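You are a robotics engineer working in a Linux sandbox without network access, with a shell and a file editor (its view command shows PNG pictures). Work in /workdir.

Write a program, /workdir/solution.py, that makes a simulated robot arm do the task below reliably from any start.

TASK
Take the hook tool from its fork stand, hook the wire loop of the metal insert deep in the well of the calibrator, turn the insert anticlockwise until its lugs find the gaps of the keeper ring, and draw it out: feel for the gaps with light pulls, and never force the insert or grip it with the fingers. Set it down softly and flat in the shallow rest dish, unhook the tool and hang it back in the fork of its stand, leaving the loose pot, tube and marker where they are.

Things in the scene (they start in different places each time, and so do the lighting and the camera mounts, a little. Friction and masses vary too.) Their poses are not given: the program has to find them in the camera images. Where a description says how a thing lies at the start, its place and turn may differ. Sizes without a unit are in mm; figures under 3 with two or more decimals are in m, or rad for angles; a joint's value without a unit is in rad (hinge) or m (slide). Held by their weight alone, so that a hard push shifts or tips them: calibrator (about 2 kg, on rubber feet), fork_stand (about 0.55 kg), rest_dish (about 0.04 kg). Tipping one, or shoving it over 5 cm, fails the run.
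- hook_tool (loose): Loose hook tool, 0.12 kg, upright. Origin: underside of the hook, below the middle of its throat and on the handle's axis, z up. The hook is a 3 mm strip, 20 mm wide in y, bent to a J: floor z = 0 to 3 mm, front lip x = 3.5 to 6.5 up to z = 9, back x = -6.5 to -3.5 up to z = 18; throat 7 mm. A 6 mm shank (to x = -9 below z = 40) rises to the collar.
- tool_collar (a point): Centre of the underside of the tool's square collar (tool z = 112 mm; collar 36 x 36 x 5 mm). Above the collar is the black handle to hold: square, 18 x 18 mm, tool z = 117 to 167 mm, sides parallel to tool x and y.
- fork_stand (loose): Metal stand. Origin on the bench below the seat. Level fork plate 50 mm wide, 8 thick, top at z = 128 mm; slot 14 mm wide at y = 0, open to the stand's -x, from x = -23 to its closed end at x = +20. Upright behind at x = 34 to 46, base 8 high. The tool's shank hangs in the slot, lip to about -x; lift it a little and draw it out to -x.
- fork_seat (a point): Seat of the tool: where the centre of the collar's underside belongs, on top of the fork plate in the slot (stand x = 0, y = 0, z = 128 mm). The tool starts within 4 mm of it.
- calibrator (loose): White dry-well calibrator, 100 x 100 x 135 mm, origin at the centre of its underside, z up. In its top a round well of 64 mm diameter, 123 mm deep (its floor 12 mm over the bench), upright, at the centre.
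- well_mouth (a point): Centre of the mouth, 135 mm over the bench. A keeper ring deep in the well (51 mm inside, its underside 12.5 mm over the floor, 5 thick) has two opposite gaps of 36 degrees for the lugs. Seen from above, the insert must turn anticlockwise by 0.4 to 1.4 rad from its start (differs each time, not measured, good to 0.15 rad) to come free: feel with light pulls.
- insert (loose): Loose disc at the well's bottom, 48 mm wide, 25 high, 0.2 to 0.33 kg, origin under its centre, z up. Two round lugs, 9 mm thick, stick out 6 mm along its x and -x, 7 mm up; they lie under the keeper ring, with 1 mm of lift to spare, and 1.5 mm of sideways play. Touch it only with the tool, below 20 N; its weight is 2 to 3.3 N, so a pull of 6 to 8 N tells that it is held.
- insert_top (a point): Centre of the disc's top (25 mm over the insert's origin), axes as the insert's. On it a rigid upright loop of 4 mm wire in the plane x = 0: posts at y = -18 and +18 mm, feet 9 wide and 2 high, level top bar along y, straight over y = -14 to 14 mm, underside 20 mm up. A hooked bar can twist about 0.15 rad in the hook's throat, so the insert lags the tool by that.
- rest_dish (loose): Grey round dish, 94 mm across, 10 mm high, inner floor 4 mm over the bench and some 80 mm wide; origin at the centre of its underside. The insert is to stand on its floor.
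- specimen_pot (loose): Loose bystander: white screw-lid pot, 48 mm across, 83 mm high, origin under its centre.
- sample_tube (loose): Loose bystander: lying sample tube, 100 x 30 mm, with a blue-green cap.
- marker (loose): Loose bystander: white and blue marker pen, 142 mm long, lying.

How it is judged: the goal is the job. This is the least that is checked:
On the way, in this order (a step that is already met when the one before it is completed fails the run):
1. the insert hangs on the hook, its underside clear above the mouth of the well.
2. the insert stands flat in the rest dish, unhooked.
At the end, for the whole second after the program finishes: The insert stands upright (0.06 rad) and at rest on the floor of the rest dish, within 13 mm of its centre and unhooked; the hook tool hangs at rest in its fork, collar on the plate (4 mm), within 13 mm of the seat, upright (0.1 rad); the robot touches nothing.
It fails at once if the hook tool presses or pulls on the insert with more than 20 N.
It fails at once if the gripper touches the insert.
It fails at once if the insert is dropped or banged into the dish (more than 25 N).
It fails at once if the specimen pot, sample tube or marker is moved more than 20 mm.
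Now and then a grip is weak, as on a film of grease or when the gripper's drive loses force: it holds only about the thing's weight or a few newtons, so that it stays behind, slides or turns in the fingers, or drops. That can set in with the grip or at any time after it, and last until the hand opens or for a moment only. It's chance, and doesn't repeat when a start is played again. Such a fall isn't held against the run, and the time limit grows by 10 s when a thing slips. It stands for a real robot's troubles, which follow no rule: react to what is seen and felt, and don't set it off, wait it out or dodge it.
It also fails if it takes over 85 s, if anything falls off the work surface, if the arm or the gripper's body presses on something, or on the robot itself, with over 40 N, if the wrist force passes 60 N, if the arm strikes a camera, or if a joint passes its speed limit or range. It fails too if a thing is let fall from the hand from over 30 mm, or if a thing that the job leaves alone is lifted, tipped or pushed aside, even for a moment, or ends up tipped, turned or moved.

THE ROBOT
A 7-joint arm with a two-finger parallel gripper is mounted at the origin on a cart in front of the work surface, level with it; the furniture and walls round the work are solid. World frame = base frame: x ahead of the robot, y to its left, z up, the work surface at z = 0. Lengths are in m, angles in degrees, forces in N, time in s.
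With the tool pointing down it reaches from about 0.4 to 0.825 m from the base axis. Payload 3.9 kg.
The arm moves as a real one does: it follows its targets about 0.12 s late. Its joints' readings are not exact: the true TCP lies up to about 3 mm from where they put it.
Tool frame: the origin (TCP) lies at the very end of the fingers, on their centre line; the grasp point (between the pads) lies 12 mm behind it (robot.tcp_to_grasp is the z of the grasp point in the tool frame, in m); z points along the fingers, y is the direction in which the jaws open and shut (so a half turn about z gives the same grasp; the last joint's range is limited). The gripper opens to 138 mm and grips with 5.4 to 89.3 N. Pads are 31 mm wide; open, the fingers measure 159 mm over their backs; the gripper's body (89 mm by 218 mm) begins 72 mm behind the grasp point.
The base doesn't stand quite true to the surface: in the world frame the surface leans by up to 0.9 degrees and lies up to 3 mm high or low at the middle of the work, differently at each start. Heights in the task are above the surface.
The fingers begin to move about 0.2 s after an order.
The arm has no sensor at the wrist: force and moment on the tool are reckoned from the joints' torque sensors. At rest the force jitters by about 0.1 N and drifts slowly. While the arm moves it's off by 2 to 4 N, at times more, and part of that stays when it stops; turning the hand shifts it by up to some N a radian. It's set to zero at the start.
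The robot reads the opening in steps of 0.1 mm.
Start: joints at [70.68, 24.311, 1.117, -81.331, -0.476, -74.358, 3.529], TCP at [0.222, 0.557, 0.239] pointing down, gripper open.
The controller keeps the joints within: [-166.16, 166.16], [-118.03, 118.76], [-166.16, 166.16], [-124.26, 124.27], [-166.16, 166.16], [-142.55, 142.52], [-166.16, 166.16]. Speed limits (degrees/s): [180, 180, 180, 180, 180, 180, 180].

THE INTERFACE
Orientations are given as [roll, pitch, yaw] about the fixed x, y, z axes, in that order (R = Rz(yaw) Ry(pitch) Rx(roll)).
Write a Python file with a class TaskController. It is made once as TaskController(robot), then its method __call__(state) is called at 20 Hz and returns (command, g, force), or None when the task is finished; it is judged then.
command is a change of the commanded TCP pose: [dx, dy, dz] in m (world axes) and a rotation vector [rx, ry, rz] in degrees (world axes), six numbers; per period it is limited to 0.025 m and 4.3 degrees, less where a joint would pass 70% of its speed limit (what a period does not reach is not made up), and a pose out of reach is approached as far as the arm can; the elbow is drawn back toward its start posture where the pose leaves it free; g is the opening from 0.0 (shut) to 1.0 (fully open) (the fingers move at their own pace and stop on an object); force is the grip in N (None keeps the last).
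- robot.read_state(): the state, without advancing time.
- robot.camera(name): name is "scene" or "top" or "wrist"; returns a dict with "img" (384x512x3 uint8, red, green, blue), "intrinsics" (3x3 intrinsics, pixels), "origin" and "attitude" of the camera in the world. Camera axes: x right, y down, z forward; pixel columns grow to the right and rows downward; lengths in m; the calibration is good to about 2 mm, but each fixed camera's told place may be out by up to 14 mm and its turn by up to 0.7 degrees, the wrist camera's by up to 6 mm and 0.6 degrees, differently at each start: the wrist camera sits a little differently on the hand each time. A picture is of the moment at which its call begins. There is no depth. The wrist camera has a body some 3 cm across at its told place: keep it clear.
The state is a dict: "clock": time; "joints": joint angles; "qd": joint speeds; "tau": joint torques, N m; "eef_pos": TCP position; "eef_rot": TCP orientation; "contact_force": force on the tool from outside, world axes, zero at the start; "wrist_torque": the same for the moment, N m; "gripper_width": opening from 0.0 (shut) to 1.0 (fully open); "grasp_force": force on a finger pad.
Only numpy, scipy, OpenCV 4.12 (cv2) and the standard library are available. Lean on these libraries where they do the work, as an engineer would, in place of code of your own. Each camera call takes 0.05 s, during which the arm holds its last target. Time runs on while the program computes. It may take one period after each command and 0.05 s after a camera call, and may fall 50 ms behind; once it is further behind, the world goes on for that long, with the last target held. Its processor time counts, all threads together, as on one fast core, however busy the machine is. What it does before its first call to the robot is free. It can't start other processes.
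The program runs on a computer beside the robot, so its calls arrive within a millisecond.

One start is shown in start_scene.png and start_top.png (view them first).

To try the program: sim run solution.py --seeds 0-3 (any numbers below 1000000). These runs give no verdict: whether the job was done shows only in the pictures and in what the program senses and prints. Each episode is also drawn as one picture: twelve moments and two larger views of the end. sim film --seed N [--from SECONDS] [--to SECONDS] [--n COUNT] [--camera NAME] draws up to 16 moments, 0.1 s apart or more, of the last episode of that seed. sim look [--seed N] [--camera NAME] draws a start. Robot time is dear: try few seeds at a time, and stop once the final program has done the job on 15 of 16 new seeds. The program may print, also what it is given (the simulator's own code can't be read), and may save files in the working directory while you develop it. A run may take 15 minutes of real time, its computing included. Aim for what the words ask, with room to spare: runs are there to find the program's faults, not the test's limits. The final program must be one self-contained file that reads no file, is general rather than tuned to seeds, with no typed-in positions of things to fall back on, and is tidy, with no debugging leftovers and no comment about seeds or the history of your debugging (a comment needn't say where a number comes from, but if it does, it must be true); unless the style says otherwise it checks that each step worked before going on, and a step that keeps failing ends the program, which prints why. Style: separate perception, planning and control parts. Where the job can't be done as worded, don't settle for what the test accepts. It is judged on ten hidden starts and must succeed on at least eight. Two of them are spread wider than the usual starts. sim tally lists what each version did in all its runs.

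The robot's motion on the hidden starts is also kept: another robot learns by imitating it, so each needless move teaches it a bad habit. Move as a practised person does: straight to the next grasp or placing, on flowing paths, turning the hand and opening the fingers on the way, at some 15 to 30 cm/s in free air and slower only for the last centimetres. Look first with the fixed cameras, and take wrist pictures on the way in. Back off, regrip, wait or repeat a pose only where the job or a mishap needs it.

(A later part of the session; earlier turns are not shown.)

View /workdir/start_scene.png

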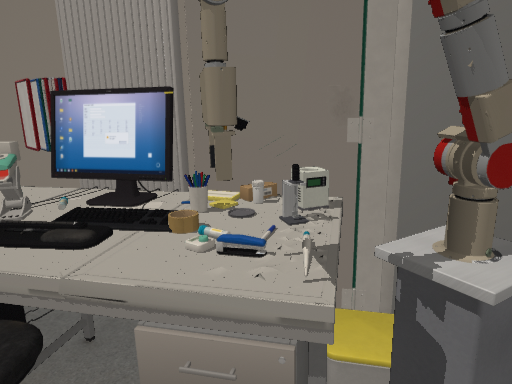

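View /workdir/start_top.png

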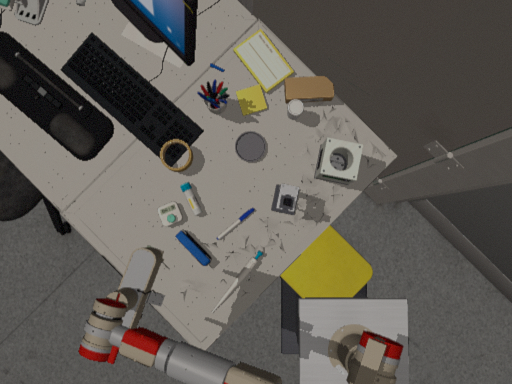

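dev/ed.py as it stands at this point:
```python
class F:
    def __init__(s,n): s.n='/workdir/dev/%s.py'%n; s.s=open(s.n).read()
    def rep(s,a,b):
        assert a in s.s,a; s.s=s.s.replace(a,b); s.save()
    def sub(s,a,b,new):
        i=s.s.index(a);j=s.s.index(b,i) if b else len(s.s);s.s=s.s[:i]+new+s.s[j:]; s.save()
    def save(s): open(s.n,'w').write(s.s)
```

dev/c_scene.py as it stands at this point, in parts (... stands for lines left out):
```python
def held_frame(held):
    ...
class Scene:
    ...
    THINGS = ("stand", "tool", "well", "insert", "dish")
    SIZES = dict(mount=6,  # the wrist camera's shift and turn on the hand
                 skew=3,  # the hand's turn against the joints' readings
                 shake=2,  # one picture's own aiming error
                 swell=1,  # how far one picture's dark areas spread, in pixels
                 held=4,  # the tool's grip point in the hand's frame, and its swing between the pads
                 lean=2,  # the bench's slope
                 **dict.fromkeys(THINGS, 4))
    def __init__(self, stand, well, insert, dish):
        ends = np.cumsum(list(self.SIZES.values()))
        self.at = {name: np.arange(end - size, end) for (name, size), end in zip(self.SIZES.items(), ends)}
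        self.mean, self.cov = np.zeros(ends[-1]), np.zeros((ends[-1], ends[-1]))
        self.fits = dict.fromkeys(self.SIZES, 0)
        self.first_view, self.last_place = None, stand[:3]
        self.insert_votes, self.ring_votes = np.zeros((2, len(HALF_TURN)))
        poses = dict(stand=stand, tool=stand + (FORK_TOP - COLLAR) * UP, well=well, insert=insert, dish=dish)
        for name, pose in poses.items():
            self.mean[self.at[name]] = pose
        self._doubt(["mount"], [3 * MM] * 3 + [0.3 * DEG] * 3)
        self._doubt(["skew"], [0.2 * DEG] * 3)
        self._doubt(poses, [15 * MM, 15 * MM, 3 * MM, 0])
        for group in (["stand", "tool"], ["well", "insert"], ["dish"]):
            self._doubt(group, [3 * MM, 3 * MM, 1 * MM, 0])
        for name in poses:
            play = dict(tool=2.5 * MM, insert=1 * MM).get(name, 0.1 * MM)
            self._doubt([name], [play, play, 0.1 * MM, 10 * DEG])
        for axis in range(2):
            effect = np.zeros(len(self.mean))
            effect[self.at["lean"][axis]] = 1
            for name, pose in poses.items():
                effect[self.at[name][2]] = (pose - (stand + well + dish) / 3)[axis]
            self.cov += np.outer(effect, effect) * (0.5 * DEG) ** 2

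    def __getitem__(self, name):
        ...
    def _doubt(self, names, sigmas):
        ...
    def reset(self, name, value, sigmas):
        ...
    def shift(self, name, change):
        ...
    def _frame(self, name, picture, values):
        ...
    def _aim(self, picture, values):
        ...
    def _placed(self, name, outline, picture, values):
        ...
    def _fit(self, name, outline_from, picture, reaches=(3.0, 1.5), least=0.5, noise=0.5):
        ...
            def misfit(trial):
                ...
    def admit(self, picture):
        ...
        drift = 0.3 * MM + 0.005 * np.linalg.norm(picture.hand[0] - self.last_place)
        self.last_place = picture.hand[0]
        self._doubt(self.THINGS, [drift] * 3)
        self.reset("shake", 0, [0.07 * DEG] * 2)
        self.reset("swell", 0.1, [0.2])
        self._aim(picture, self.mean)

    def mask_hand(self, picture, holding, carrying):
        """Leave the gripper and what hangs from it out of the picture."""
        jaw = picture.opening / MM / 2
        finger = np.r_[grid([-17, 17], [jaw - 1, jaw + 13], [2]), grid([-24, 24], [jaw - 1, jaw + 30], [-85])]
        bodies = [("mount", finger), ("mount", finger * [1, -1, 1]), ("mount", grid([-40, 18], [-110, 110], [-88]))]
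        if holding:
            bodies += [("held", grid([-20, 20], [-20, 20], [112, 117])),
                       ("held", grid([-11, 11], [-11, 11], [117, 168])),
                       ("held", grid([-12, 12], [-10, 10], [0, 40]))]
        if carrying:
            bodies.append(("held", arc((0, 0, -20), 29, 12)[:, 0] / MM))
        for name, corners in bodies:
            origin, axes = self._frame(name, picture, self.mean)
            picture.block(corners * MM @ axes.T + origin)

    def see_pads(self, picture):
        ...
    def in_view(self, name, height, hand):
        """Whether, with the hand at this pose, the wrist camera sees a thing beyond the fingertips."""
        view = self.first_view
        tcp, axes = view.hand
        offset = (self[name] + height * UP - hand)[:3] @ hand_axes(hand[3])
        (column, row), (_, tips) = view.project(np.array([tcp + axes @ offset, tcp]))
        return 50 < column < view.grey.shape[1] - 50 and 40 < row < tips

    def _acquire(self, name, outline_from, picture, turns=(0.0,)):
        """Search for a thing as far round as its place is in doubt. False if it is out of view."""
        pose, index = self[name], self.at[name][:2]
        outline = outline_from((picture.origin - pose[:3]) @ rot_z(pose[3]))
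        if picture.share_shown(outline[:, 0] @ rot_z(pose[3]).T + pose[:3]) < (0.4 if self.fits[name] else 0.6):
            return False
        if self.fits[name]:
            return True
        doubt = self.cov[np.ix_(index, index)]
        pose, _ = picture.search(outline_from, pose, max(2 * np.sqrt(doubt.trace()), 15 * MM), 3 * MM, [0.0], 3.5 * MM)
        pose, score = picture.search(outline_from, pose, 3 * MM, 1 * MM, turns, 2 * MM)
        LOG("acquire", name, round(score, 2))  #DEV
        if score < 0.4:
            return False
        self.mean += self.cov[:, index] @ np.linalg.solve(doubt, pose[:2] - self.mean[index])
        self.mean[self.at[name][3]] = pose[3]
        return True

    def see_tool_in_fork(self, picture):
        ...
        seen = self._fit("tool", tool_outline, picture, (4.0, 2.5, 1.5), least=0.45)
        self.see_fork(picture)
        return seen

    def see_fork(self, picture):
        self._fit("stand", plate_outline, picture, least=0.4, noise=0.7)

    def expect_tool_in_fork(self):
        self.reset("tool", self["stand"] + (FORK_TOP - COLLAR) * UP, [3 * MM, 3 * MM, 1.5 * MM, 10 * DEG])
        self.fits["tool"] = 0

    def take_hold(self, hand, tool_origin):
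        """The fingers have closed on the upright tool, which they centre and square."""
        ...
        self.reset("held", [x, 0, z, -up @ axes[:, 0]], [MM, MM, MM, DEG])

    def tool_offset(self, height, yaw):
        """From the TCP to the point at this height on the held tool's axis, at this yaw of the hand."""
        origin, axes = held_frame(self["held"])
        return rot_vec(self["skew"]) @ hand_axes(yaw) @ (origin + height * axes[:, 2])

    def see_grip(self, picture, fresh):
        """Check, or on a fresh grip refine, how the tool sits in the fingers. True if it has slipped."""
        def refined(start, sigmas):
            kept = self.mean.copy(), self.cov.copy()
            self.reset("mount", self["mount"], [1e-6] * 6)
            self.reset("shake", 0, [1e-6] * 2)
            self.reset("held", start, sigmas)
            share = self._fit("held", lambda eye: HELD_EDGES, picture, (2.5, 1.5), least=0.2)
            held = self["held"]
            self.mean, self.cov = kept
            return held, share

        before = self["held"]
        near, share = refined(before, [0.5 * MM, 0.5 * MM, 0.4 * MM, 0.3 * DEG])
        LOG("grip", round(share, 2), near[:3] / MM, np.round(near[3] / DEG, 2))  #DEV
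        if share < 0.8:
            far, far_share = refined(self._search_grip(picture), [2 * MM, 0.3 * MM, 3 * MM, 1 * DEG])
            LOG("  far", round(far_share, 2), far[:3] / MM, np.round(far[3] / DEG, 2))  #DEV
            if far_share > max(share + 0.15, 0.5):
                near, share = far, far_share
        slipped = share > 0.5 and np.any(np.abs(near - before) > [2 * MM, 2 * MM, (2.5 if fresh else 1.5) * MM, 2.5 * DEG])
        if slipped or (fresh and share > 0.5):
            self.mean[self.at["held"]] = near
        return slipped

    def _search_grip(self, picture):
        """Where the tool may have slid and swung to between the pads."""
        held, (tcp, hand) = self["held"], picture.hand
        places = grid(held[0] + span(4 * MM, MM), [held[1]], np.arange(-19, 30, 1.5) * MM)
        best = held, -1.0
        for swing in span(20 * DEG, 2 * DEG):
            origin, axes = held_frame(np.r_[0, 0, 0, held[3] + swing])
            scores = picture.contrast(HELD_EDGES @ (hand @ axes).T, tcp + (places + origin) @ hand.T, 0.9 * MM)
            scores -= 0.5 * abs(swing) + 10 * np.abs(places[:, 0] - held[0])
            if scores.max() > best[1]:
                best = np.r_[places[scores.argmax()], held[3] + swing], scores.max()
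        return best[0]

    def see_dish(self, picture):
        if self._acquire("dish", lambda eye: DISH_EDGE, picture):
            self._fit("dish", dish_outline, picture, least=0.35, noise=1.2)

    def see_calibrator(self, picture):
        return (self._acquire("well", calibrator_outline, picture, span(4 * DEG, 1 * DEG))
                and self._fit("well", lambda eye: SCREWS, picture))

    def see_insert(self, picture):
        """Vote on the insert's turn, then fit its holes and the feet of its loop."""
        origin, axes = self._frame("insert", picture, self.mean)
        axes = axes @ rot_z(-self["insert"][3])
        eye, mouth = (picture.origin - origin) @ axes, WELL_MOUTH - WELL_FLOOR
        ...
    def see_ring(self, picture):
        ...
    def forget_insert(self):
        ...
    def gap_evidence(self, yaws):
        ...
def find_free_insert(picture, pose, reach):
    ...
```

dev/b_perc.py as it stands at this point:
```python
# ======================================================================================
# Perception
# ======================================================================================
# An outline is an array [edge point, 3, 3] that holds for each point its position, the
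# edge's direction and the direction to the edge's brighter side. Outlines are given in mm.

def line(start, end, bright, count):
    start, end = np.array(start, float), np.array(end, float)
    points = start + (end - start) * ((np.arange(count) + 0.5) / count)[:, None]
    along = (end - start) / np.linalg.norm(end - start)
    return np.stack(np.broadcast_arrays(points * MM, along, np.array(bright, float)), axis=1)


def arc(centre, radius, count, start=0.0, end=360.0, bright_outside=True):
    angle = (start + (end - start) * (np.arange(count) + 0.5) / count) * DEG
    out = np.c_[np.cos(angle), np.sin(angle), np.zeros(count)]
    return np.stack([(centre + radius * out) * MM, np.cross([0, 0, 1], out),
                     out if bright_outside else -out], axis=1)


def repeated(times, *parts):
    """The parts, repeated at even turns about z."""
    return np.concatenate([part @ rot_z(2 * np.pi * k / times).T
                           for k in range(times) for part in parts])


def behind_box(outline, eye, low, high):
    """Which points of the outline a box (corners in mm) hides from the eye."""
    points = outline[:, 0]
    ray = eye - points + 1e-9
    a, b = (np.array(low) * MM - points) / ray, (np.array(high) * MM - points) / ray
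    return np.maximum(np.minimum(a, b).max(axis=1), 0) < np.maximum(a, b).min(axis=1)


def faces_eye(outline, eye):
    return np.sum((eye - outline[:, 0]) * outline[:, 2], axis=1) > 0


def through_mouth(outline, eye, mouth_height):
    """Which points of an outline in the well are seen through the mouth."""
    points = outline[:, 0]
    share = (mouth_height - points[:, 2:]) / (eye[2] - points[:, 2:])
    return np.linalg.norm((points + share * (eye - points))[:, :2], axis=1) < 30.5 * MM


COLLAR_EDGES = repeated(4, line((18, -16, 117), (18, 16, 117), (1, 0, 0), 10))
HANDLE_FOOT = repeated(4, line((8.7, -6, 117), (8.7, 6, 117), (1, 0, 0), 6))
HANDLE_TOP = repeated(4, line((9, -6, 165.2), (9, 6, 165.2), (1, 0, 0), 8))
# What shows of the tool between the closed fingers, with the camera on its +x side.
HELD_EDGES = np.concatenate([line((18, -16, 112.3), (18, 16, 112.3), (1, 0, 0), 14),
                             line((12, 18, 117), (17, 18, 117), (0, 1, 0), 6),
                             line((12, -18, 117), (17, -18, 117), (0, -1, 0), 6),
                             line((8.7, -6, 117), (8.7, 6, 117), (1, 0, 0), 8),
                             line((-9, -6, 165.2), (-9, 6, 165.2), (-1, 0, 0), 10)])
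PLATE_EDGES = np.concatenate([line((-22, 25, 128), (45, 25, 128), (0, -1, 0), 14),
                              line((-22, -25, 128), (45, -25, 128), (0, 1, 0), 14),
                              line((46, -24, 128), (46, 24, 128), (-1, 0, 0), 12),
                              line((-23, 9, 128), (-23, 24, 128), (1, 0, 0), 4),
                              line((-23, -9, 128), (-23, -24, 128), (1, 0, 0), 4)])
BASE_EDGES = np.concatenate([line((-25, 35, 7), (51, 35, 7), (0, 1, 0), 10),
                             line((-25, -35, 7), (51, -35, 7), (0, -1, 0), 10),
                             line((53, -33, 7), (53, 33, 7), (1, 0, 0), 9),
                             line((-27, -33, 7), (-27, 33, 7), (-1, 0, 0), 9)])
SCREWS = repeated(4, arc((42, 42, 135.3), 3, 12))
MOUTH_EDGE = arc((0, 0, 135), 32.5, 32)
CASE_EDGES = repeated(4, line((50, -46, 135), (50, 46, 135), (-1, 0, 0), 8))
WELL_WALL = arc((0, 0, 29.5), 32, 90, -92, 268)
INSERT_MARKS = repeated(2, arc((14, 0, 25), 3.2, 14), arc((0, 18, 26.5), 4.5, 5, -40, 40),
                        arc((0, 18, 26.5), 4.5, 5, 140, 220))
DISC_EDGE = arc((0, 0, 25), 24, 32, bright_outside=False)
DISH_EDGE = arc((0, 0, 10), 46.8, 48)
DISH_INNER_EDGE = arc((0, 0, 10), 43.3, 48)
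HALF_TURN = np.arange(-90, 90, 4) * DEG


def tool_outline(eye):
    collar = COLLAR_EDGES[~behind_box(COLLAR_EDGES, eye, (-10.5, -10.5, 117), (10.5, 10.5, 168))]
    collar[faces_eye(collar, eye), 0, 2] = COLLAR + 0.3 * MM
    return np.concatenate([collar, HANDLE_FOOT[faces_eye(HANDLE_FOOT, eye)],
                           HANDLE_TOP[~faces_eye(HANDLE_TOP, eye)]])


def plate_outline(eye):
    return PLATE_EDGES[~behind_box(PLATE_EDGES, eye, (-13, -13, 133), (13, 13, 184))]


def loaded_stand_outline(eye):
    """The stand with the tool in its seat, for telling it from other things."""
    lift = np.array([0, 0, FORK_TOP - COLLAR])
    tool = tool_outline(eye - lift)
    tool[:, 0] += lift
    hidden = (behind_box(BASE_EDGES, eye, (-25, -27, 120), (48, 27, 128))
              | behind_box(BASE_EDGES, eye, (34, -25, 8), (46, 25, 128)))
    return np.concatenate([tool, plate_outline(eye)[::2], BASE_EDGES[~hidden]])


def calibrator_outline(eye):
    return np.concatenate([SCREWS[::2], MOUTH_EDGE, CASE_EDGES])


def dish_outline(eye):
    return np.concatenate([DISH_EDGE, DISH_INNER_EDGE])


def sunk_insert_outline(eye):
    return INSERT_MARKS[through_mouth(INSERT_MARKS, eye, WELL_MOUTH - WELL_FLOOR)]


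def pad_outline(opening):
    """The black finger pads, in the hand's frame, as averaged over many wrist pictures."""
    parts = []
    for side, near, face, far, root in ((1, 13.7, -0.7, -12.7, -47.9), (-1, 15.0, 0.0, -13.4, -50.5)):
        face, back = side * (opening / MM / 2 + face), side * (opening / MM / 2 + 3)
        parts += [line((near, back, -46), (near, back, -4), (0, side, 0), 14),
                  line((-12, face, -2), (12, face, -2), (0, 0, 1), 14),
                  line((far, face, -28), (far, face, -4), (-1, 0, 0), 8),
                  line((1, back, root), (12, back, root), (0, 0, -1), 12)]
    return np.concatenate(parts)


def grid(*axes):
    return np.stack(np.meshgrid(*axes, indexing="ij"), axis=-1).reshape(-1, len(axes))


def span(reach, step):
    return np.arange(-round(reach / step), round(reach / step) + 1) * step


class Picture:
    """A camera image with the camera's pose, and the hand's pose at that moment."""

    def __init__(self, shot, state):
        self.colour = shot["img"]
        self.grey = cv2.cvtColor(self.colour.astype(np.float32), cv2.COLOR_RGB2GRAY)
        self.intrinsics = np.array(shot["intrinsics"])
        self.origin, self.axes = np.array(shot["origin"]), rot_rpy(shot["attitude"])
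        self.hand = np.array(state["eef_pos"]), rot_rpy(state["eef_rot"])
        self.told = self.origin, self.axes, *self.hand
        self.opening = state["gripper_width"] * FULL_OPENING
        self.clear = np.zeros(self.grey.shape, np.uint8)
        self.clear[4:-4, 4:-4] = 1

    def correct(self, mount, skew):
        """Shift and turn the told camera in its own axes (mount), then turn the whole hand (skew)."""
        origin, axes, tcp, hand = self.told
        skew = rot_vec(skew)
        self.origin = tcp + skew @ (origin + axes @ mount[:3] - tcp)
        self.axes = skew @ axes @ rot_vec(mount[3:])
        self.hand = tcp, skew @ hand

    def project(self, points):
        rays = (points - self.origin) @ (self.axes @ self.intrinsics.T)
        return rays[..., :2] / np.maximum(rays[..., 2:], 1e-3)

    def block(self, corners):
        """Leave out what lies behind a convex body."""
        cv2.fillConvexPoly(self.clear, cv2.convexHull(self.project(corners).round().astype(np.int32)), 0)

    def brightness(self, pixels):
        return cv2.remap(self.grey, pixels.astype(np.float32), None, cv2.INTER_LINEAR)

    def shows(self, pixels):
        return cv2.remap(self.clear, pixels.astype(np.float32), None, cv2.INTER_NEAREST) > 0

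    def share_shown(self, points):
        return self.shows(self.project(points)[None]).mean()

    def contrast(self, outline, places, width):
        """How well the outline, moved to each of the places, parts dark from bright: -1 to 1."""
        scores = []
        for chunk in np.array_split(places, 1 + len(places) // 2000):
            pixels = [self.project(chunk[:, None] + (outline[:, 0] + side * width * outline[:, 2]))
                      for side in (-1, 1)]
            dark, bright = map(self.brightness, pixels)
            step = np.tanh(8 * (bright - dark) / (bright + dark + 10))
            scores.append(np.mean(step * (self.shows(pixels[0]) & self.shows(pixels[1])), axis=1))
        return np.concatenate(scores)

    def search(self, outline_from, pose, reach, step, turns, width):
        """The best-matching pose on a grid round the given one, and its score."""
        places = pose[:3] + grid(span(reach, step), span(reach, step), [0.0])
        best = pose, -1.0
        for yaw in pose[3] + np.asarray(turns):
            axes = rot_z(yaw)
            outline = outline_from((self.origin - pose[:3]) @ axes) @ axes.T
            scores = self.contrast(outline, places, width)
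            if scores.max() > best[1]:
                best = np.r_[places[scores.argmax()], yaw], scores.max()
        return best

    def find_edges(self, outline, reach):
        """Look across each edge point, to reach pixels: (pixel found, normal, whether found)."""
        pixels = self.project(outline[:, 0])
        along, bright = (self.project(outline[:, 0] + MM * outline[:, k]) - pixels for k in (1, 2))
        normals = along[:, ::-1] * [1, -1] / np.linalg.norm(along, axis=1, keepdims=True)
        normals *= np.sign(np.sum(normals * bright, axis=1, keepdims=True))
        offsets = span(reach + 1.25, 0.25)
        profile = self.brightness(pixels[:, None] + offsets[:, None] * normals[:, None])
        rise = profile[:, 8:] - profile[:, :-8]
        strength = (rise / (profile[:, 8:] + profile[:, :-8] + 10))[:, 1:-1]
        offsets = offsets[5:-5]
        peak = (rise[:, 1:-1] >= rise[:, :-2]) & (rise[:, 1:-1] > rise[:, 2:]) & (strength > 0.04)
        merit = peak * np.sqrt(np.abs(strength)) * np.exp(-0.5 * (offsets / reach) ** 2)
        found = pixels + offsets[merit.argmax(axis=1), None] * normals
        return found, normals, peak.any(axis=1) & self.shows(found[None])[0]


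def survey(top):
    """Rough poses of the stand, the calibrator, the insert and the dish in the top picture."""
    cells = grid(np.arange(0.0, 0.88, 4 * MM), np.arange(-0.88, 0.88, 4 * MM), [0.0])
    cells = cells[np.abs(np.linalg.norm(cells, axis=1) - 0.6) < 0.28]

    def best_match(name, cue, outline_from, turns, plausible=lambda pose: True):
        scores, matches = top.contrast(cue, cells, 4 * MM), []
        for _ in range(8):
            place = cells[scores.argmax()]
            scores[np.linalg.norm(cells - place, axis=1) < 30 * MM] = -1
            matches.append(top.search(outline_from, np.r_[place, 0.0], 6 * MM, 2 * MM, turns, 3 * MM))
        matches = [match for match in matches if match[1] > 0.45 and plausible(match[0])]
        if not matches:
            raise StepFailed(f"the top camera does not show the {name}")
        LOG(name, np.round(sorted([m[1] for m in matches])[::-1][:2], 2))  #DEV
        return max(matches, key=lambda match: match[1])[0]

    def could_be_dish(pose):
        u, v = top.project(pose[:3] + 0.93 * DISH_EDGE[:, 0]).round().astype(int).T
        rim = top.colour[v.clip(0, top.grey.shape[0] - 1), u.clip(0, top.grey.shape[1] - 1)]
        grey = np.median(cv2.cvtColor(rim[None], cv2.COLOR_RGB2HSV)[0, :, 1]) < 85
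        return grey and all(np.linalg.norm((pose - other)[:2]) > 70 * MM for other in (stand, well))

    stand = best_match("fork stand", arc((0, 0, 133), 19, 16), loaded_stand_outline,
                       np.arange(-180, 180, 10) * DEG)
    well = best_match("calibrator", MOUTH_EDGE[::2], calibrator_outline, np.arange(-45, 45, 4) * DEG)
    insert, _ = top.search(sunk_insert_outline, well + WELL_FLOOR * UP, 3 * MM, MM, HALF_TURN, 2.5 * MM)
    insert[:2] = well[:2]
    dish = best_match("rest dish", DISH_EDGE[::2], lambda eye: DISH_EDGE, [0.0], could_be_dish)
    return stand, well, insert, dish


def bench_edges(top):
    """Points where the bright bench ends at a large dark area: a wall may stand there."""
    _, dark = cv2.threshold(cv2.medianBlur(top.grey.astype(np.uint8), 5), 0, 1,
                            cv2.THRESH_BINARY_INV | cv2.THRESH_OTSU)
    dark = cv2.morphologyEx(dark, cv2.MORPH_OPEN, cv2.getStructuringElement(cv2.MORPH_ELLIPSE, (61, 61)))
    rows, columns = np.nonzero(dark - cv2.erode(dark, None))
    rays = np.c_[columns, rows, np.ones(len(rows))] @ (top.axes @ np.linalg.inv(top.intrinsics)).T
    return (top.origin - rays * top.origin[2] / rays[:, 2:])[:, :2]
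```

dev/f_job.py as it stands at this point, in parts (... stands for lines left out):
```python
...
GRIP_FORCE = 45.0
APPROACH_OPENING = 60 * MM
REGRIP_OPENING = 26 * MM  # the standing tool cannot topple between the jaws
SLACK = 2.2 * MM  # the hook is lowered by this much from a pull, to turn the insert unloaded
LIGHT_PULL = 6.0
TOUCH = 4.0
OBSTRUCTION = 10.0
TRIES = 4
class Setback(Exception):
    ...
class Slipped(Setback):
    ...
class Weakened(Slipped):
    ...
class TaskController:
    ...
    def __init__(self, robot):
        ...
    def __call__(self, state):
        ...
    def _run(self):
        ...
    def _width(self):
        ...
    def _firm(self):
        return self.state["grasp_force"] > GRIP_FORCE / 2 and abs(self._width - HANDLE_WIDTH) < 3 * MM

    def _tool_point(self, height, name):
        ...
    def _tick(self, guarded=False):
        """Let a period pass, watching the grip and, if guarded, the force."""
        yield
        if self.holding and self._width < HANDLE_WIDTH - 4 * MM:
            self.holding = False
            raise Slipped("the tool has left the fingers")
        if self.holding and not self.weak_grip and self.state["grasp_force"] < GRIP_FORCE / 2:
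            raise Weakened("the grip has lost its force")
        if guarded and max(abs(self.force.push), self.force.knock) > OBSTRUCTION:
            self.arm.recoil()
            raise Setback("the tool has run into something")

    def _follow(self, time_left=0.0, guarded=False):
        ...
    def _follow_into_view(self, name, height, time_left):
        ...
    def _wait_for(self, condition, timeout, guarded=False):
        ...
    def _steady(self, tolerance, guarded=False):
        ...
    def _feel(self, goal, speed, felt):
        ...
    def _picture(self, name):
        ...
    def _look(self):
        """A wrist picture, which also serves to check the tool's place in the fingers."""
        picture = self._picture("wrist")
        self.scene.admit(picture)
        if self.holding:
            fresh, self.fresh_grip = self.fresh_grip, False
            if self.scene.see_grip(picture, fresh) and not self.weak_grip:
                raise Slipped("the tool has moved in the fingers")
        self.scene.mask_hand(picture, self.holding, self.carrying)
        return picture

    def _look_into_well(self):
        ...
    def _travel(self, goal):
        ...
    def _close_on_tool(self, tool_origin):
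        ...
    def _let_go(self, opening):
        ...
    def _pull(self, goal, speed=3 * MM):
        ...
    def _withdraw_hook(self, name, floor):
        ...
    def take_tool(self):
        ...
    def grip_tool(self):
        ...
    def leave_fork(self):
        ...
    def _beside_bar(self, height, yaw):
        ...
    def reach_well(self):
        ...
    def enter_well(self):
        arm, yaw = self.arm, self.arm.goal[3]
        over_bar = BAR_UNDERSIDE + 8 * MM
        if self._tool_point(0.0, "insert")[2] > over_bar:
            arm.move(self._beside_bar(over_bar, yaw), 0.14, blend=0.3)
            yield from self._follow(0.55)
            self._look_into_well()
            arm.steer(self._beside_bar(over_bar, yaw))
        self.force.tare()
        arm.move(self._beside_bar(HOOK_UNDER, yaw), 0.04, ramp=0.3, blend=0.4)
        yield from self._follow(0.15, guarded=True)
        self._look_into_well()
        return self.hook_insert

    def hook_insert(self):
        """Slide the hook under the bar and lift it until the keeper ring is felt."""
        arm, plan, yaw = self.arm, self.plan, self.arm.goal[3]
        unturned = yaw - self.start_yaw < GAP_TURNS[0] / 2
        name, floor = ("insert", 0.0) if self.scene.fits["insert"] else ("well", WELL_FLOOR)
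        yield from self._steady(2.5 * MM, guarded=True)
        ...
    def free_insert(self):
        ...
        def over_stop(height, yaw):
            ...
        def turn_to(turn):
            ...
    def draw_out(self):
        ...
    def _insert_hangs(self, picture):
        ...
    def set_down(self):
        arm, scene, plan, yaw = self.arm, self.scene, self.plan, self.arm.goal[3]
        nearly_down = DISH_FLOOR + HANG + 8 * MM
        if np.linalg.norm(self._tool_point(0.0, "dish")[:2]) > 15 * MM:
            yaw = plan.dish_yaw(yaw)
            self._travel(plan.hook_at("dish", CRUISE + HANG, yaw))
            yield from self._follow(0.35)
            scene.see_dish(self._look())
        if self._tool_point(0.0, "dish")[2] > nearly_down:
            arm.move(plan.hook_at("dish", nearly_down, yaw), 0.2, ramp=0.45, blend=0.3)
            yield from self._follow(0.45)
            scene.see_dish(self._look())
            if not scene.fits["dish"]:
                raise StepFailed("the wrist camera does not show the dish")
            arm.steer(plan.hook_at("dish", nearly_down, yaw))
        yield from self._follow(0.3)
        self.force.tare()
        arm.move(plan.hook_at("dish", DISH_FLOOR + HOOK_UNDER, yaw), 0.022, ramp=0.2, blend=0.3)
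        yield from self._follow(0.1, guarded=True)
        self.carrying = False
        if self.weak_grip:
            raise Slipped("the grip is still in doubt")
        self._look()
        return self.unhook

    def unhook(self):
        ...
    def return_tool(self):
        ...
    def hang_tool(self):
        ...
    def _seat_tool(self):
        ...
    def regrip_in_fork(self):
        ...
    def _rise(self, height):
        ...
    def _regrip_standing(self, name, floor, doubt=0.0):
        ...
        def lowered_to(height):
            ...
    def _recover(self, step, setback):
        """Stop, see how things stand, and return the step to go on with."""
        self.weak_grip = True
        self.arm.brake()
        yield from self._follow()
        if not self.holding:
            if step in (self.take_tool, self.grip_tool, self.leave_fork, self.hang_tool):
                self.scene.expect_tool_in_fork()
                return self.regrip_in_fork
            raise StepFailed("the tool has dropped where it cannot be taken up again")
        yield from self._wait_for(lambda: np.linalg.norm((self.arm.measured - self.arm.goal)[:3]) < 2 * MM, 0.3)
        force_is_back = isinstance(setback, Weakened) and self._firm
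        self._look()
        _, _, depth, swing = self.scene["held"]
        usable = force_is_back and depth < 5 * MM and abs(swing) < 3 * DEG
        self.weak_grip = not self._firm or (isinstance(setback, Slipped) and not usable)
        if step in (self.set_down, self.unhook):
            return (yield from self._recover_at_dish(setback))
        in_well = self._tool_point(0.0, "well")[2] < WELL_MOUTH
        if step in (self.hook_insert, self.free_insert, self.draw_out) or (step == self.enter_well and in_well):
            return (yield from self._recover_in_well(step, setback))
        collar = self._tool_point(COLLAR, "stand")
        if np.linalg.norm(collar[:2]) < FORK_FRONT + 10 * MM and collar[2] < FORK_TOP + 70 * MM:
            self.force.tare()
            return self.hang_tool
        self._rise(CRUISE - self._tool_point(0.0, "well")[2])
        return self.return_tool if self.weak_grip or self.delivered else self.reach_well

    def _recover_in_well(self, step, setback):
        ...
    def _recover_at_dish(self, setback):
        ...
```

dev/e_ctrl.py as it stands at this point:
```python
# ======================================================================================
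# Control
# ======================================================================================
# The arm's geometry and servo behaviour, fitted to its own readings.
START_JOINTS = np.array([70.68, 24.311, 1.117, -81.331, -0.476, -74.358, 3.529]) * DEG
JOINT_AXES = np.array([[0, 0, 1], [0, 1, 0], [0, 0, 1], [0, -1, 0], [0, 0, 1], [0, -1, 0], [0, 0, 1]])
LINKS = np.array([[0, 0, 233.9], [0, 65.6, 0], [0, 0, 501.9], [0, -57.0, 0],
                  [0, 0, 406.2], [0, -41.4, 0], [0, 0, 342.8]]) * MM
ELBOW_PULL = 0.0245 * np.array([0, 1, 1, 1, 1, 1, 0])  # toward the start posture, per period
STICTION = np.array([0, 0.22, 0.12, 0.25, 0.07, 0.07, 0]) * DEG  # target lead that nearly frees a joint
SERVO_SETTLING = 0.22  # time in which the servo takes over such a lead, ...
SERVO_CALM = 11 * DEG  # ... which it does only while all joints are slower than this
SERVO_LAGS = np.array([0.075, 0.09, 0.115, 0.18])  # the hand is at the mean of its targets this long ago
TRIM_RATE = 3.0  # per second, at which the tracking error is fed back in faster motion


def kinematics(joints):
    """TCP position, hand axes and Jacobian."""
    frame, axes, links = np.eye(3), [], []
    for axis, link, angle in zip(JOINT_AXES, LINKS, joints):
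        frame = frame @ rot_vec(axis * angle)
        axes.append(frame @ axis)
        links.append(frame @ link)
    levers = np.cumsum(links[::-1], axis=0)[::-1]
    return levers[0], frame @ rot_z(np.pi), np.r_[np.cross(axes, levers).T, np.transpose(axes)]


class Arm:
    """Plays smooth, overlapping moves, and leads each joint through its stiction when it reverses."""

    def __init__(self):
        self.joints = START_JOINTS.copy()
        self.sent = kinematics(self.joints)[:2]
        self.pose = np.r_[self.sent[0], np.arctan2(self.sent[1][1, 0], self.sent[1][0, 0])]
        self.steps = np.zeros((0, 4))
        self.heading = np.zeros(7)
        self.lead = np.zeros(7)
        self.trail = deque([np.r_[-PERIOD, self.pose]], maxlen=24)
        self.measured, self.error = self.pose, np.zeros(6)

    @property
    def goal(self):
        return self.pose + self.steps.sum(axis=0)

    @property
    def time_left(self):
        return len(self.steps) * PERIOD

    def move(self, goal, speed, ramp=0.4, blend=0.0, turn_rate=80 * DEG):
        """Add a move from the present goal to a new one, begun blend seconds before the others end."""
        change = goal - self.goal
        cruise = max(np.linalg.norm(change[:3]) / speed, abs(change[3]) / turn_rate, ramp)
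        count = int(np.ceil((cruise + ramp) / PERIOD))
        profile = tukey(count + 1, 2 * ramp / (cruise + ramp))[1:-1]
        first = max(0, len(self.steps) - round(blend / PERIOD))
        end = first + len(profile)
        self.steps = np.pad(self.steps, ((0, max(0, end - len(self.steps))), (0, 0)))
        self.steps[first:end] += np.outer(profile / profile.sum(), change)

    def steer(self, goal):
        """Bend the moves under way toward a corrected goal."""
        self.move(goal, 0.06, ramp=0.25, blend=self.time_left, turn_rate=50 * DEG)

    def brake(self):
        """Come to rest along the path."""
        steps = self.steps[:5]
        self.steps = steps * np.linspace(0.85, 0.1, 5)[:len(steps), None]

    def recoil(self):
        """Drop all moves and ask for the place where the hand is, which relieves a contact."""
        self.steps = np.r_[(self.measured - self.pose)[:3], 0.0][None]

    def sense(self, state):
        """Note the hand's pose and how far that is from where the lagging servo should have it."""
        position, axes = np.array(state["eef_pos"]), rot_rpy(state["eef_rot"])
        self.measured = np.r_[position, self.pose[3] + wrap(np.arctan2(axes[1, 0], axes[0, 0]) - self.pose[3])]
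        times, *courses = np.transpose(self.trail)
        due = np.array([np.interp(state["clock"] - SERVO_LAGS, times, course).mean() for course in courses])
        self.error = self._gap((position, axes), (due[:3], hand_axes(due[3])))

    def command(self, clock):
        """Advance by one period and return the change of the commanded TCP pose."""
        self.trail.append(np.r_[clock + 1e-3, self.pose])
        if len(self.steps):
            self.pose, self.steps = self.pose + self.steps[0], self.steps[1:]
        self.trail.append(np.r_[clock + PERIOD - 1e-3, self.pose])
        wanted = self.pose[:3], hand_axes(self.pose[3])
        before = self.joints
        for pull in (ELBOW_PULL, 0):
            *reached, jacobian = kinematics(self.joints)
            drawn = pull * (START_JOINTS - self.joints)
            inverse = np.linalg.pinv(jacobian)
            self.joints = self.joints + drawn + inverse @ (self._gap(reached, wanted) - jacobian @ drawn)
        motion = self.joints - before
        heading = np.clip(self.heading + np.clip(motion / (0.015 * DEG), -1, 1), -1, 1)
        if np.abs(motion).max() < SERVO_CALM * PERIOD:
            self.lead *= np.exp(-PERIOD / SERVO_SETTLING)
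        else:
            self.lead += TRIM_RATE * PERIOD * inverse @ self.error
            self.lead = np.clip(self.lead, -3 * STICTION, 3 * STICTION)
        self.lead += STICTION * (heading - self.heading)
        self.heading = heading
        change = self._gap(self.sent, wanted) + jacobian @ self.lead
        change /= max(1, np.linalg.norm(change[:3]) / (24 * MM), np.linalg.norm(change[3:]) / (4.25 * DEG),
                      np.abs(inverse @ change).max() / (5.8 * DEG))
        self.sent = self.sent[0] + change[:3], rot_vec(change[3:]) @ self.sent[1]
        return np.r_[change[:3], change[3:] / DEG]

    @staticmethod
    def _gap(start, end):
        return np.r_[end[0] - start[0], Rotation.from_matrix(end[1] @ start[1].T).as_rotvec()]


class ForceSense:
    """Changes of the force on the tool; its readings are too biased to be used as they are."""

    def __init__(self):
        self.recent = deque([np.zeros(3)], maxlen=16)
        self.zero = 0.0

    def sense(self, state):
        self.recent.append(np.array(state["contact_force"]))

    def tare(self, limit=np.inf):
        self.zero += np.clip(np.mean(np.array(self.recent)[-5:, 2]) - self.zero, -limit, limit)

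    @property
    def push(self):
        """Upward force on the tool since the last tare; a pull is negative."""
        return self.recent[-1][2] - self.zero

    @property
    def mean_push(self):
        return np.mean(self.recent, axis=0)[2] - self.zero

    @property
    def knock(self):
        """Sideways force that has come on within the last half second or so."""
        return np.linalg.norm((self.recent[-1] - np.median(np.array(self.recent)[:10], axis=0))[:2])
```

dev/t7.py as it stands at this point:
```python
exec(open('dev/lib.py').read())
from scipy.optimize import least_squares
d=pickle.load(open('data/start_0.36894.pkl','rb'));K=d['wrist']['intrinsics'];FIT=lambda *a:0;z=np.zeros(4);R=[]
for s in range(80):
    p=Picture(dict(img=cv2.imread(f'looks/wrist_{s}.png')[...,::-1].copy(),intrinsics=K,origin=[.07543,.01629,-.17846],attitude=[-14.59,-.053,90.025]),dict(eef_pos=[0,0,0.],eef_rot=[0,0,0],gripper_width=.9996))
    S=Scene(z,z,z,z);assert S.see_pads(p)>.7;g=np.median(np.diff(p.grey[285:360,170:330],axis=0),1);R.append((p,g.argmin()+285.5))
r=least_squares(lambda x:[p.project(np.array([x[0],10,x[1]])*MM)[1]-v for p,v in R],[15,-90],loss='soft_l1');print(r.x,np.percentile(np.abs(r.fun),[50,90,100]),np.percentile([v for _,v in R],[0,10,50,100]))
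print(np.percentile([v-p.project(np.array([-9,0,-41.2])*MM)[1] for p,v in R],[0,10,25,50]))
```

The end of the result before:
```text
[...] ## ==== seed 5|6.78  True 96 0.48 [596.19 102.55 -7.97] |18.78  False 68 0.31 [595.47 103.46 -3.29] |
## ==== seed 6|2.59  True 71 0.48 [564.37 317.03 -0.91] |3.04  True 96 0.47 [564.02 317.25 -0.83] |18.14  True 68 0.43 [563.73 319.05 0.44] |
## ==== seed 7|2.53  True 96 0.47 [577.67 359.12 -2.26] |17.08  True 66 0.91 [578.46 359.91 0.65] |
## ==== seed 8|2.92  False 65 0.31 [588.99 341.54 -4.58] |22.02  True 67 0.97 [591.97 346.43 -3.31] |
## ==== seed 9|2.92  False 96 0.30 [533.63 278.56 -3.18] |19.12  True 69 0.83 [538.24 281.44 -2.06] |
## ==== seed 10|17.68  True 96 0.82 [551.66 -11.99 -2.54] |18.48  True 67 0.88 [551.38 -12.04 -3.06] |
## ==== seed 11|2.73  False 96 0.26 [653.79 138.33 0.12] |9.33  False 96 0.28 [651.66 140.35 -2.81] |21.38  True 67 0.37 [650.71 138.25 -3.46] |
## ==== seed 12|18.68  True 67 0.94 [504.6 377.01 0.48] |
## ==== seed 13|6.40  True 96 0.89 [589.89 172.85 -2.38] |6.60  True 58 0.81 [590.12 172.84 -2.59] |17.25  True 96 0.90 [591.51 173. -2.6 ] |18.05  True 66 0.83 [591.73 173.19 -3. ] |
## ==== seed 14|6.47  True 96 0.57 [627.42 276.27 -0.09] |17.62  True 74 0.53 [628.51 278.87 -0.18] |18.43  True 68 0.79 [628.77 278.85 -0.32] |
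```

```bash
cd /workdir/dev; export OMP_NUM_THREADS=1; python3 - <<'E'
from ed import F
c=F('c_scene')
c.sub("    def admit","    def mask_hand",'''    def admit(self, picture, speed):
        """Correct a wrist picture's pose, and allow for the readings' drift since the last one."""
        drift = 0.3 * MM + 0.005 * np.linalg.norm(picture.hand[0] - self.last_place)
        self.last_place = picture.hand[0]
        self._doubt(self.THINGS, [drift] * 3)
        self.reset("shake", 0, [(0.05 + 0.6 * speed) * DEG] * 2)
        self.reset("swell", 0.1, [0.2])
        self._aim(picture, self.mean)
        tcp, hand = picture.hand
        picture.block(GRIPPER_BODY @ hand.T + tcp)

''')
c.rep(', ("mount", grid([-40, 18], [-110, 110], [-88]))]',']')
c.rep("Leave the gripper and what hangs from it","Leave the fingers and what hangs from them")
c.s="GRIPPER_BODY = grid([-40, 25.5], [-110, 110], [-101]) * MM  # as it bounds the wrist camera's view\n\n\n"+c.s
c.rep("40 < row < tips","50 < row < tips - 30")
c.sub("    def _acquire","    def expect_tool",'''    def _shown(self, name, outline_from, picture):
        pose = self[name]
        outline = outline_from((picture.origin - pose[:3]) @ rot_z(pose[3]))
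        return picture.share_shown(outline[:, 0] @ rot_z(pose[3]).T + pose[:3])

    def _acquire(self, name, outline_from, picture, least_shown, turns=(0.0,)):
        """On first sight, search for a thing as far round as its place is in doubt."""
        if name in self.acquired:
            return self._shown(name, outline_from, picture) > 0.4
        if self._shown(name, outline_from, picture) < least_shown:
            return False
        index = self.at[name][:2]
        doubt = self.cov[np.ix_(index, index)]
        reach = max(2 * np.sqrt(doubt.trace()), 15 * MM)
        pose, _ = picture.search(outline_from, self[name], reach, 3 * MM, [0.0], 3.5 * MM)
        pose, score = picture.search(outline_from, pose, 3 * MM, 1 * MM, turns, 2 * MM)
        LOG("acquire", name, round(score, 2))  #DEV
        if score < 0.4:
            return False
        self.mean += self.cov[:, index] @ np.linalg.solve(doubt, pose[:2] - self.mean[index])
        self.mean[self.at[name][3]] = pose[3]
        self.acquired.add(name)
        return True

    def _track(self, name, outline_from, picture, turns=(0.0,), **options):
        """Fit a thing, starting afresh from a nearby pose if that matches clearly better."""
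        _, score = picture.search(outline_from, self[name], 0, MM, [0.0], 1.5 * MM)
        pose, best = picture.search(outline_from, self[name], 7.5 * MM, 1.25 * MM, turns, 1.5 * MM)
        if best > max(score + 0.15, 0.4):
            change = pose - self[name]
            LOG("jump", name, round(score, 2), round(best, 2), change / [MM, MM, MM, DEG])  #DEV
            self.shift(name, change)
            self._doubt([name], change)
        return self._fit(name, outline_from, picture, **options)

    def see_tool_in_fork(self, picture):
        if not self._acquire("stand", loaded_stand_outline, picture, 0.85, span(9 * DEG, 3 * DEG)):
            return False
        turns = span((4 if self.fits["tool"] else 28) * DEG, 4 * DEG)
        seen = self._track("tool", tool_outline, picture, turns)
        self.see_fork(picture)
        return seen

    def see_fork(self, picture):
        turns = span((0 if self.fits["stand"] else 6) * DEG, 3 * DEG)
        self._track("stand", plate_outline, picture, turns, least=0.4, noise=0.7)

''')
c.sub("    def see_grip","    def see_calibrator",'''    def see_grip(self, picture, fresh):
        """Check, or on a fresh grip refine, how the tool sits in the fingers. True if it has slipped."""
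        def refined(start, sigmas):
            kept = self.mean.copy(), self.cov.copy()
            self.reset("mount", self["mount"], [1e-6] * 6)
            self.reset("shake", 0, [1e-6] * 2)
            self.reset("held", start, sigmas)
            share = self._fit("held", lambda eye: HELD_EDGES, picture, (2.5, 1.5), least=0.2)
            held = self["held"]
            self.mean, self.cov = kept
            return held, share

        before = self["held"]
        held, share = refined(before, [0.5 * MM, 0.5 * MM, 0.4 * MM, 0.3 * DEG])
        LOG("grip", round(share, 2), held / [MM, MM, MM, DEG])  #DEV
        for shift, slide, swing in ((0, 36 * MM, 0), (8 * MM, 0, 0), (0, 0, 20 * DEG), (4 * MM, 36 * MM, 12 * DEG)):
            if share > 0.7:
                break
            other, other_share = refined(self._search_grip(picture, shift, slide, swing), [MM, 0.3 * MM, 2 * MM, 0.6 * DEG])
            LOG("  far", round(other_share, 2), other / [MM, MM, MM, DEG])  #DEV
            if other_share > max(share + 0.15, 0.55):
                held, share = other, other_share
        tolerance = [2 * MM, 2 * MM, (2.5 if fresh else 1.8) * MM, 2.5 * DEG]
        slipped = share > 0.55 and np.any(np.abs(held - before) > tolerance)
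        if slipped or (fresh and share > 0.55):
            self.mean[self.at["held"]] = held
        return slipped

    def _search_grip(self, picture, shift, slide, swing):
        """Where, within these ranges, the tool has got to between the pads."""
        held, (tcp, hand) = self["held"], picture.hand
        places = held[:3] + grid(span(shift, MM), [0.0], span(slide, 1.5 * MM))
        places = places[places[:, 2] >= min(-20 * MM, held[2])]  # the collar stops it at the fingertips
        best = held, -1.0
        for angle in held[3] + span(swing, 2 * DEG):
            origin, axes = held_frame(np.r_[0, 0, 0, angle])
            scores = picture.contrast(HELD_EDGES @ (hand @ axes).T, tcp + (places + origin) @ hand.T, 0.7 * MM)
            if scores.max() > best[1]:
                best = np.r_[places[scores.argmax()], angle], scores.max()
        return best[0]

    def see_dish(self, picture):
        if self._acquire("dish", lambda eye: DISH_EDGE, picture, 0.6):
            self._track("dish", lambda eye: DISH_RIM, picture, least=0.4, noise=1.2)

''')
c.rep("picture, span(4 * DEG, 1 * DEG))","picture, 0.6, span(4 * DEG, 1 * DEG))")
c.rep("        self.fits = dict","        self.acquired = set()\n        self.fits = dict")
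b=F('b_perc')
b.sub("def dish_outline","def sunk_insert","")
b.rep("DISH_INNER_EDGE = arc((0, 0, 10), 43.3, 48)","DISH_RIM = np.concatenate([DISH_EDGE[::2], arc((0, 0, 10), 43.3, 60)])")
b.rep("(0, 1, 0), 6)","(0, 1, 0), 8)");b.rep("(0, -1, 0), 6)","(0, -1, 0), 8)");b.rep("(1, 0, 0), 14)","(1, 0, 0), 12)")
j=F('f_job')
j.rep("admit(picture)","admit(picture, self.arm.speed)")
j.rep('if not scene.fits["dish"]:','if "dish" not in scene.acquired:')
j.rep('self.state["grasp_force"] > GRIP_FORCE / 2','self.state["grasp_force"] > 0.85 * GRIP_FORCE')
j.rep('self.state["grasp_force"] < GRIP_FORCE / 2','not self._firm')
e=F('e_ctrl')
e.rep("        self.measured = np.r_[position","        self.speed = np.linalg.norm(position - self.measured[:3]) / PERIOD\n        self.measured = np.r_[position")
e.rep("self.measured, self.error = self.pose, np.zeros(6)","self.measured, self.speed, self.error = self.pose, 0.0, np.zeros(6)")
E
cd ..; cat > dev/t8.py <<'E'
exec(open('dev/lib.py').read())
out=[]
LOG=lambda *a:a[0] in('jump',) and out.append('J%s%s'%(a[1],a[4].round().astype(int)))
def FIT(s,n,pic,px,f,e,g,v): out.append('%s%.2f'%(n[0],np.mean(f&(abs(e)<.7)))+('(z%.1f)'%(v[s.at[n]][2]*1e3) if n=='dish' else ''))
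for fn in sys.argv[1:]:
    D=pickle.load(open(f'old/{fn}.pkl','rb'));P=D['pics'];mk=dict((m,t) for t,m in D['marks'][::-1]);S=Scene(*survey(pic(P[0])));S.see_pads(pic(P[1]));out.clear();was=False;G=[];tm=0
    t1=mk.get('in',mk.get('hook_insert'));t2=mk.get('carry',mk.get('set_down',99));t3=mk.get('unhook',99)
    for w in P[2:-1]:
        st=w['state'];t=st['clock'];p=pic(w);h=p.opening<.02;S.admit(p,np.linalg.norm(kinematics(st['joints']*DEG)[2][:3]@st['qd']*DEG))
        if h:
            if not was: S.take_hold(np.r_[last['eef_pos'],last['eef_rot'][2]*DEG],S['tool'][:3])
            t0=time.process_time()
            if S.see_grip(p,not was): out.append('\n   SLIP %.1f %s\n'%(t,S['held']/[MM,MM,MM,DEG]))
            tm=max(tm,time.process_time()-t0)
            true=S['held']
            for d in ([0,0,3,0],[0,0,7,0],[0,0,0,6],[1,0,5,4]):
                S.mean[S.at['held']]=true-np.array(d)*[MM,MM,MM,DEG];sl=S.see_grip(p,False);G.append(np.r_[sl,np.abs(S['held']-true)/[MM,MM,MM,DEG]])
            S.mean[S.at['held']]=true
        elif was: S.expect_tool_in_fork()
        S.mask_hand(p,h,t2<t<t3);was=h;last=st
        if not h: S.see_tool_in_fork(p)
        if S.fits['tool'] and t<t1+.1 and S.see_calibrator(p): S.see_insert(p)
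        if S.fits['tool'] and (t<t1-1 or t2<t<t3-.2): S.see_dish(p)
        if t>t3+2: S.see_fork(p)
        out.append('|')
    G=np.array(G).reshape(-1,4,5);print(fn,' '.join(out),'%.3f'%tm);print('     detect',G[...,0].mean(0),'maxerr z',G[...,3].max(0),'swing',G[...,4].max(0))
E
python3 dev/t8.py a1 a4 b3 b5 b6 b7 b8 b9 b10 b11 b12 b13 b14
```

```text
a1 | Jtool[ 0 -1  0  8] t0.91 s0.95 w0.84 | t0.93 s0.61 Jdish[ 2 -1  0  0] d0.88(z-4.4) | t0.82 s0.54 d0.93(z-4.4) | t0.89 s0.52 d0.93(z-3.5) | d0.94(z-3.5) | d0.90(z-3.6) | d0.89(z-3.6) | 
   SLIP 7.6 [-0.82 -0.29 -9.23 -0.77]
 d0.78(z-3.7) | w0.97 i0.97 | w0.83 i0.95 | | | | | Jdish[2 3 0 0] d0.70(z-4.1) | | | Jstand[ 4 -1  0  0] s0.41 | 0.008
     detect [0.29 1.   1.   1.  ] maxerr z [3.   2.87 2.65 5.03] swing [ 0.26  0.29  6.85 11.7 ]
a4 Jtool[3 0 0 8] t0.96 s0.68 | t0.98 s0.90 | t0.97 s0.71 | t0.95 s0.29 | t0.77 s0.21 | | 
   SLIP 6.0 [ 0.23 -0.7  -0.54  0.33]
 | w1.00 i0.96 | w0.97 i1.00 Jdish[2 0 0 0] d0.86(z0.9) | w1.00 i1.00 d0.89(z0.8) | w0.96 | | | | | Jdish[2 1 0 0] d0.77(z0.7) | | | s0.59 | 0.010
     detect [0.   1.   0.64 1.  ] maxerr z [3.   1.05 2.22 4.41] swing [0.   0.61 6.19 4.04]
b3 Jtool[ -1   0   0 -12] t0.97 Jstand[-4 -1  0  3] s0.54 | t0.85 s0.68 Jdish[ 1 -1  0  0] d0.87(z-3.8) | t0.83 s0.37 d0.77(z-3.5) | t0.84 s0.41 d0.60(z-2.6) | d0.68(z-2.7) | w0.96 i0.89 Jdish[-1  0  0  0] d0.62(z-2.2) | w0.96 i0.94 | w0.83 i1.00 | w0.92 | | | | | d0.48(z-1.8) | d0.46(z-1.7) | | | s0.44 | 0.004
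     detect [0.07 1.   1.   1.  ] maxerr z [3.   0.67 5.97 7.16] swing [0.06 0.16 6.46 4.37]
b5 | | t0.96 s0.86 | t0.88 s0.93 | t0.92 s0.84 | t0.83 s0.74 | t0.69 s0.56 | 
   SLIP 5.4 [ -0.97  -0.58 -10.49   0.31]
 Jdish[ 1 -3  0  0] d0.85(z-5.6) | d0.77(z-5.9) | w1.00 i0.94 d0.34(z-3.6) | w1.00 i0.94 | w1.00 | | | | | | Jdish[1 1 0 0] d0.93(z-3.8) | | | s0.64 | 0.008
     detect [0.07 1.   0.93 1.  ] maxerr z [3.   1.37 2.14 6.92] swing [0.04 0.06 6.17 9.75]
b6 t0.98 s0.78 Jdish[4 1 0 0] d0.97(z-1.1) | t0.96 Jstand[ 0 -1  0  0] s0.68 d0.92(z-1.6) | t0.98 Jstand[-8  3  0  0] s0.43 | t0.95 s0.47 | | w0.98 i0.85 | w0.98 i1.00 | w1.00 i1.00 | w1.00 i1.00 | | | | | | d0.95(z0.4) | | | s0.50 | 0.004
     detect [0.86 1.   0.57 1.  ] maxerr z [3.   1.08 2.19 4.08] swing [0.56 0.34 6.62 4.63]
b7 t0.91 s0.91 | t0.85 Jstand[ 0 -3  0  0] s1.00 Jdish[1 1 0 0] d0.89(z-2.7) | t0.92 s0.44 d0.38(z-1.3) | t0.84 s0.62 | | w1.00 | w0.97 i0.97 | w1.00 i1.00 | w0.96 | | | | | | d0.90(z1.1) | | | s0.69 | 0.008
     detect [0. 1. 1. 1.] maxerr z [3.   1.61 0.38 4.55] swing [ 0.    0.39  1.18 11.77]
b8 t0.92 Jstand[ 1  3  0 -3] s0.70 | Jtool[1 3 0 0] t0.88 Jstand[1 0 0 0] s0.81 d0.28(z-6.0) | t0.81 s0.46 | t0.89 s0.57 | 
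   SLIP 4.9 [  0.96  -0.46 -12.35  -0.29]
 | | Jtool[1 4 0 8] t0.49 Jstand[-6  3  0  0] s0.58 | t0.49 s0.52 | | | | | | | | | | | | | | s0.42 | 0.009
     detect [0.12 1.   1.   1.  ] maxerr z [3.   2.35 2.79 6.04] swing [ 0.23  0.51  6.74 11.79]
b9 t0.88 s0.64 | t0.83 s0.49 Jdish[2 0 0 0] d0.67(z-3.1) | t0.90 s0.29 d0.90(z-3.5) | t0.95 s0.32 d0.90(z-2.7) | d0.87(z-2.7) | w1.00 | w1.00 i0.81 | w0.97 i1.00 | w0.92 | | | | | | d0.86(z-2.1) | | | Jstand[ 0 -4  0  0] s0.81 | 0.042
     detect [0.86 1.   1.   1.  ] maxerr z [3.   0.62 0.49 6.79] swing [0.28 0.38 0.34 3.06]
b10 Jtool[ 1  0  0 -8] t0.88 s0.95 | t0.92 Jstand[ 1 -3  0  0] s1.00 | t0.81 s0.93 | Jtool[1 0 0 0] t0.84 Jstand[ 3 -3  0  0] s0.54 | 
   SLIP 5.1 [ -0.02  -0.06 -12.93  -0.27]
 | w0.86 | w0.96 i0.88 | w0.94 i1.00 | w0.96 | | | | | d0.90(z-2.6) | d0.86(z-3.0) | | | Jstand[-4  0  0  0] s0.91 | 0.038
     detect [0.21 1.   1.   1.  ] maxerr z [3.   0.48 1.29 7.08] swing [0.46 0.39 6.73 4.29]
b11 t0.39 s0.50 | Jtool[ 0  1  0 12] t0.95 Jstand[-3  3  0  0] s0.66 d0.52(z-5.5) | t0.89 s0.76 d0.69(z-3.2) | 
   SLIP 4.7 [  5.69  -0.47 -12.04  -0.6 ]
 d0.71(z-3.0) | d0.71(z-3.0) | Jtool[-1  4  0 12] t0.70 s0.21 d0.76(z-3.0) | t0.91 s0.14 d0.69(z-3.1) | 
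   SLIP 7.8 [  1.3   -0.33 -13.55  -1.12]
 d0.69(z-3.0) | w0.72 i0.83 d0.31(z-3.1) | w0.67 i0.90 d0.30(z-3.0) | w0.21 | w0.12 | | | | | d0.61(z-2.8) | Jdish[-1  1  0  0] d0.70(z-3.5) | | | Jstand[-4  3  0  0] s0.29 | 0.010
     detect [0.19 1.   1.   1.  ] maxerr z [3.   1.09 2.11 6.73] swing [ 0.29  0.35  6.41 12.11]
b12 t0.88 s1.00 | t0.93 Jstand[-1 -1  0  0] s0.90 | t0.82 s0.90 | 
   SLIP 4.7 [  0.71  -0.44 -13.27   0.34]
 | | | w0.97 i1.00 Jdish[-1  3  0  0] d0.58(z1.0) | w0.94 i0.95 | w1.00 | | | | | d0.53(z1.5) | d0.93(z0.4) | | | s0.67 | 0.008
     detect [0.73 1.   1.   1.  ] maxerr z [3.   2.33 2.46 6.08] swing [0.6  0.49 6.51 9.75]
b13 Jtool[-1 -1  0 -8] t0.93 Jstand[ 3 -1  0  3] s0.90 w0.97 i1.00 | t0.90 Jstand[ 1 -1  0  0] s0.98 w1.00 | t0.90 s0.73 Jdish[1 0 0 0] d0.93(z-3.3) | t0.91 s0.69 d0.89(z-2.5) | d0.92(z-2.7) | d0.92(z-2.7) | w1.00 Jdish[0 3 0 0] d0.86(z-2.9) | w1.00 i0.97 d0.88(z-3.0) | w0.97 i0.91 | w0.96 i1.00 | | | | | Jdish[1 1 0 0] d0.90(z-2.9) | d0.86(z-3.1) | | | s0.63 | 0.035
     detect [0.6 1.  1.  1. ] maxerr z [3.   0.62 0.98 6.71] swing [0.42 0.31 6.66 4.37]
b14 t0.87 s1.00 | t0.83 s0.90 | t0.83 s0.56 | t0.76 s0.70 | | w0.96 d0.60(z-0.5) | w0.98 i0.88 d0.53(z-0.4) | w0.94 i0.97 | w0.96 i1.00 | | | | | Jdish[2 1 0 0] d0.36(z-0.3) | d0.83(z-0.2) | | | s0.75 | 0.006
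     detect [0. 1. 1. 1.] maxerr z [3.   1.27 2.37 5.26] swing [ 0.    0.41  5.79 13.96]
```

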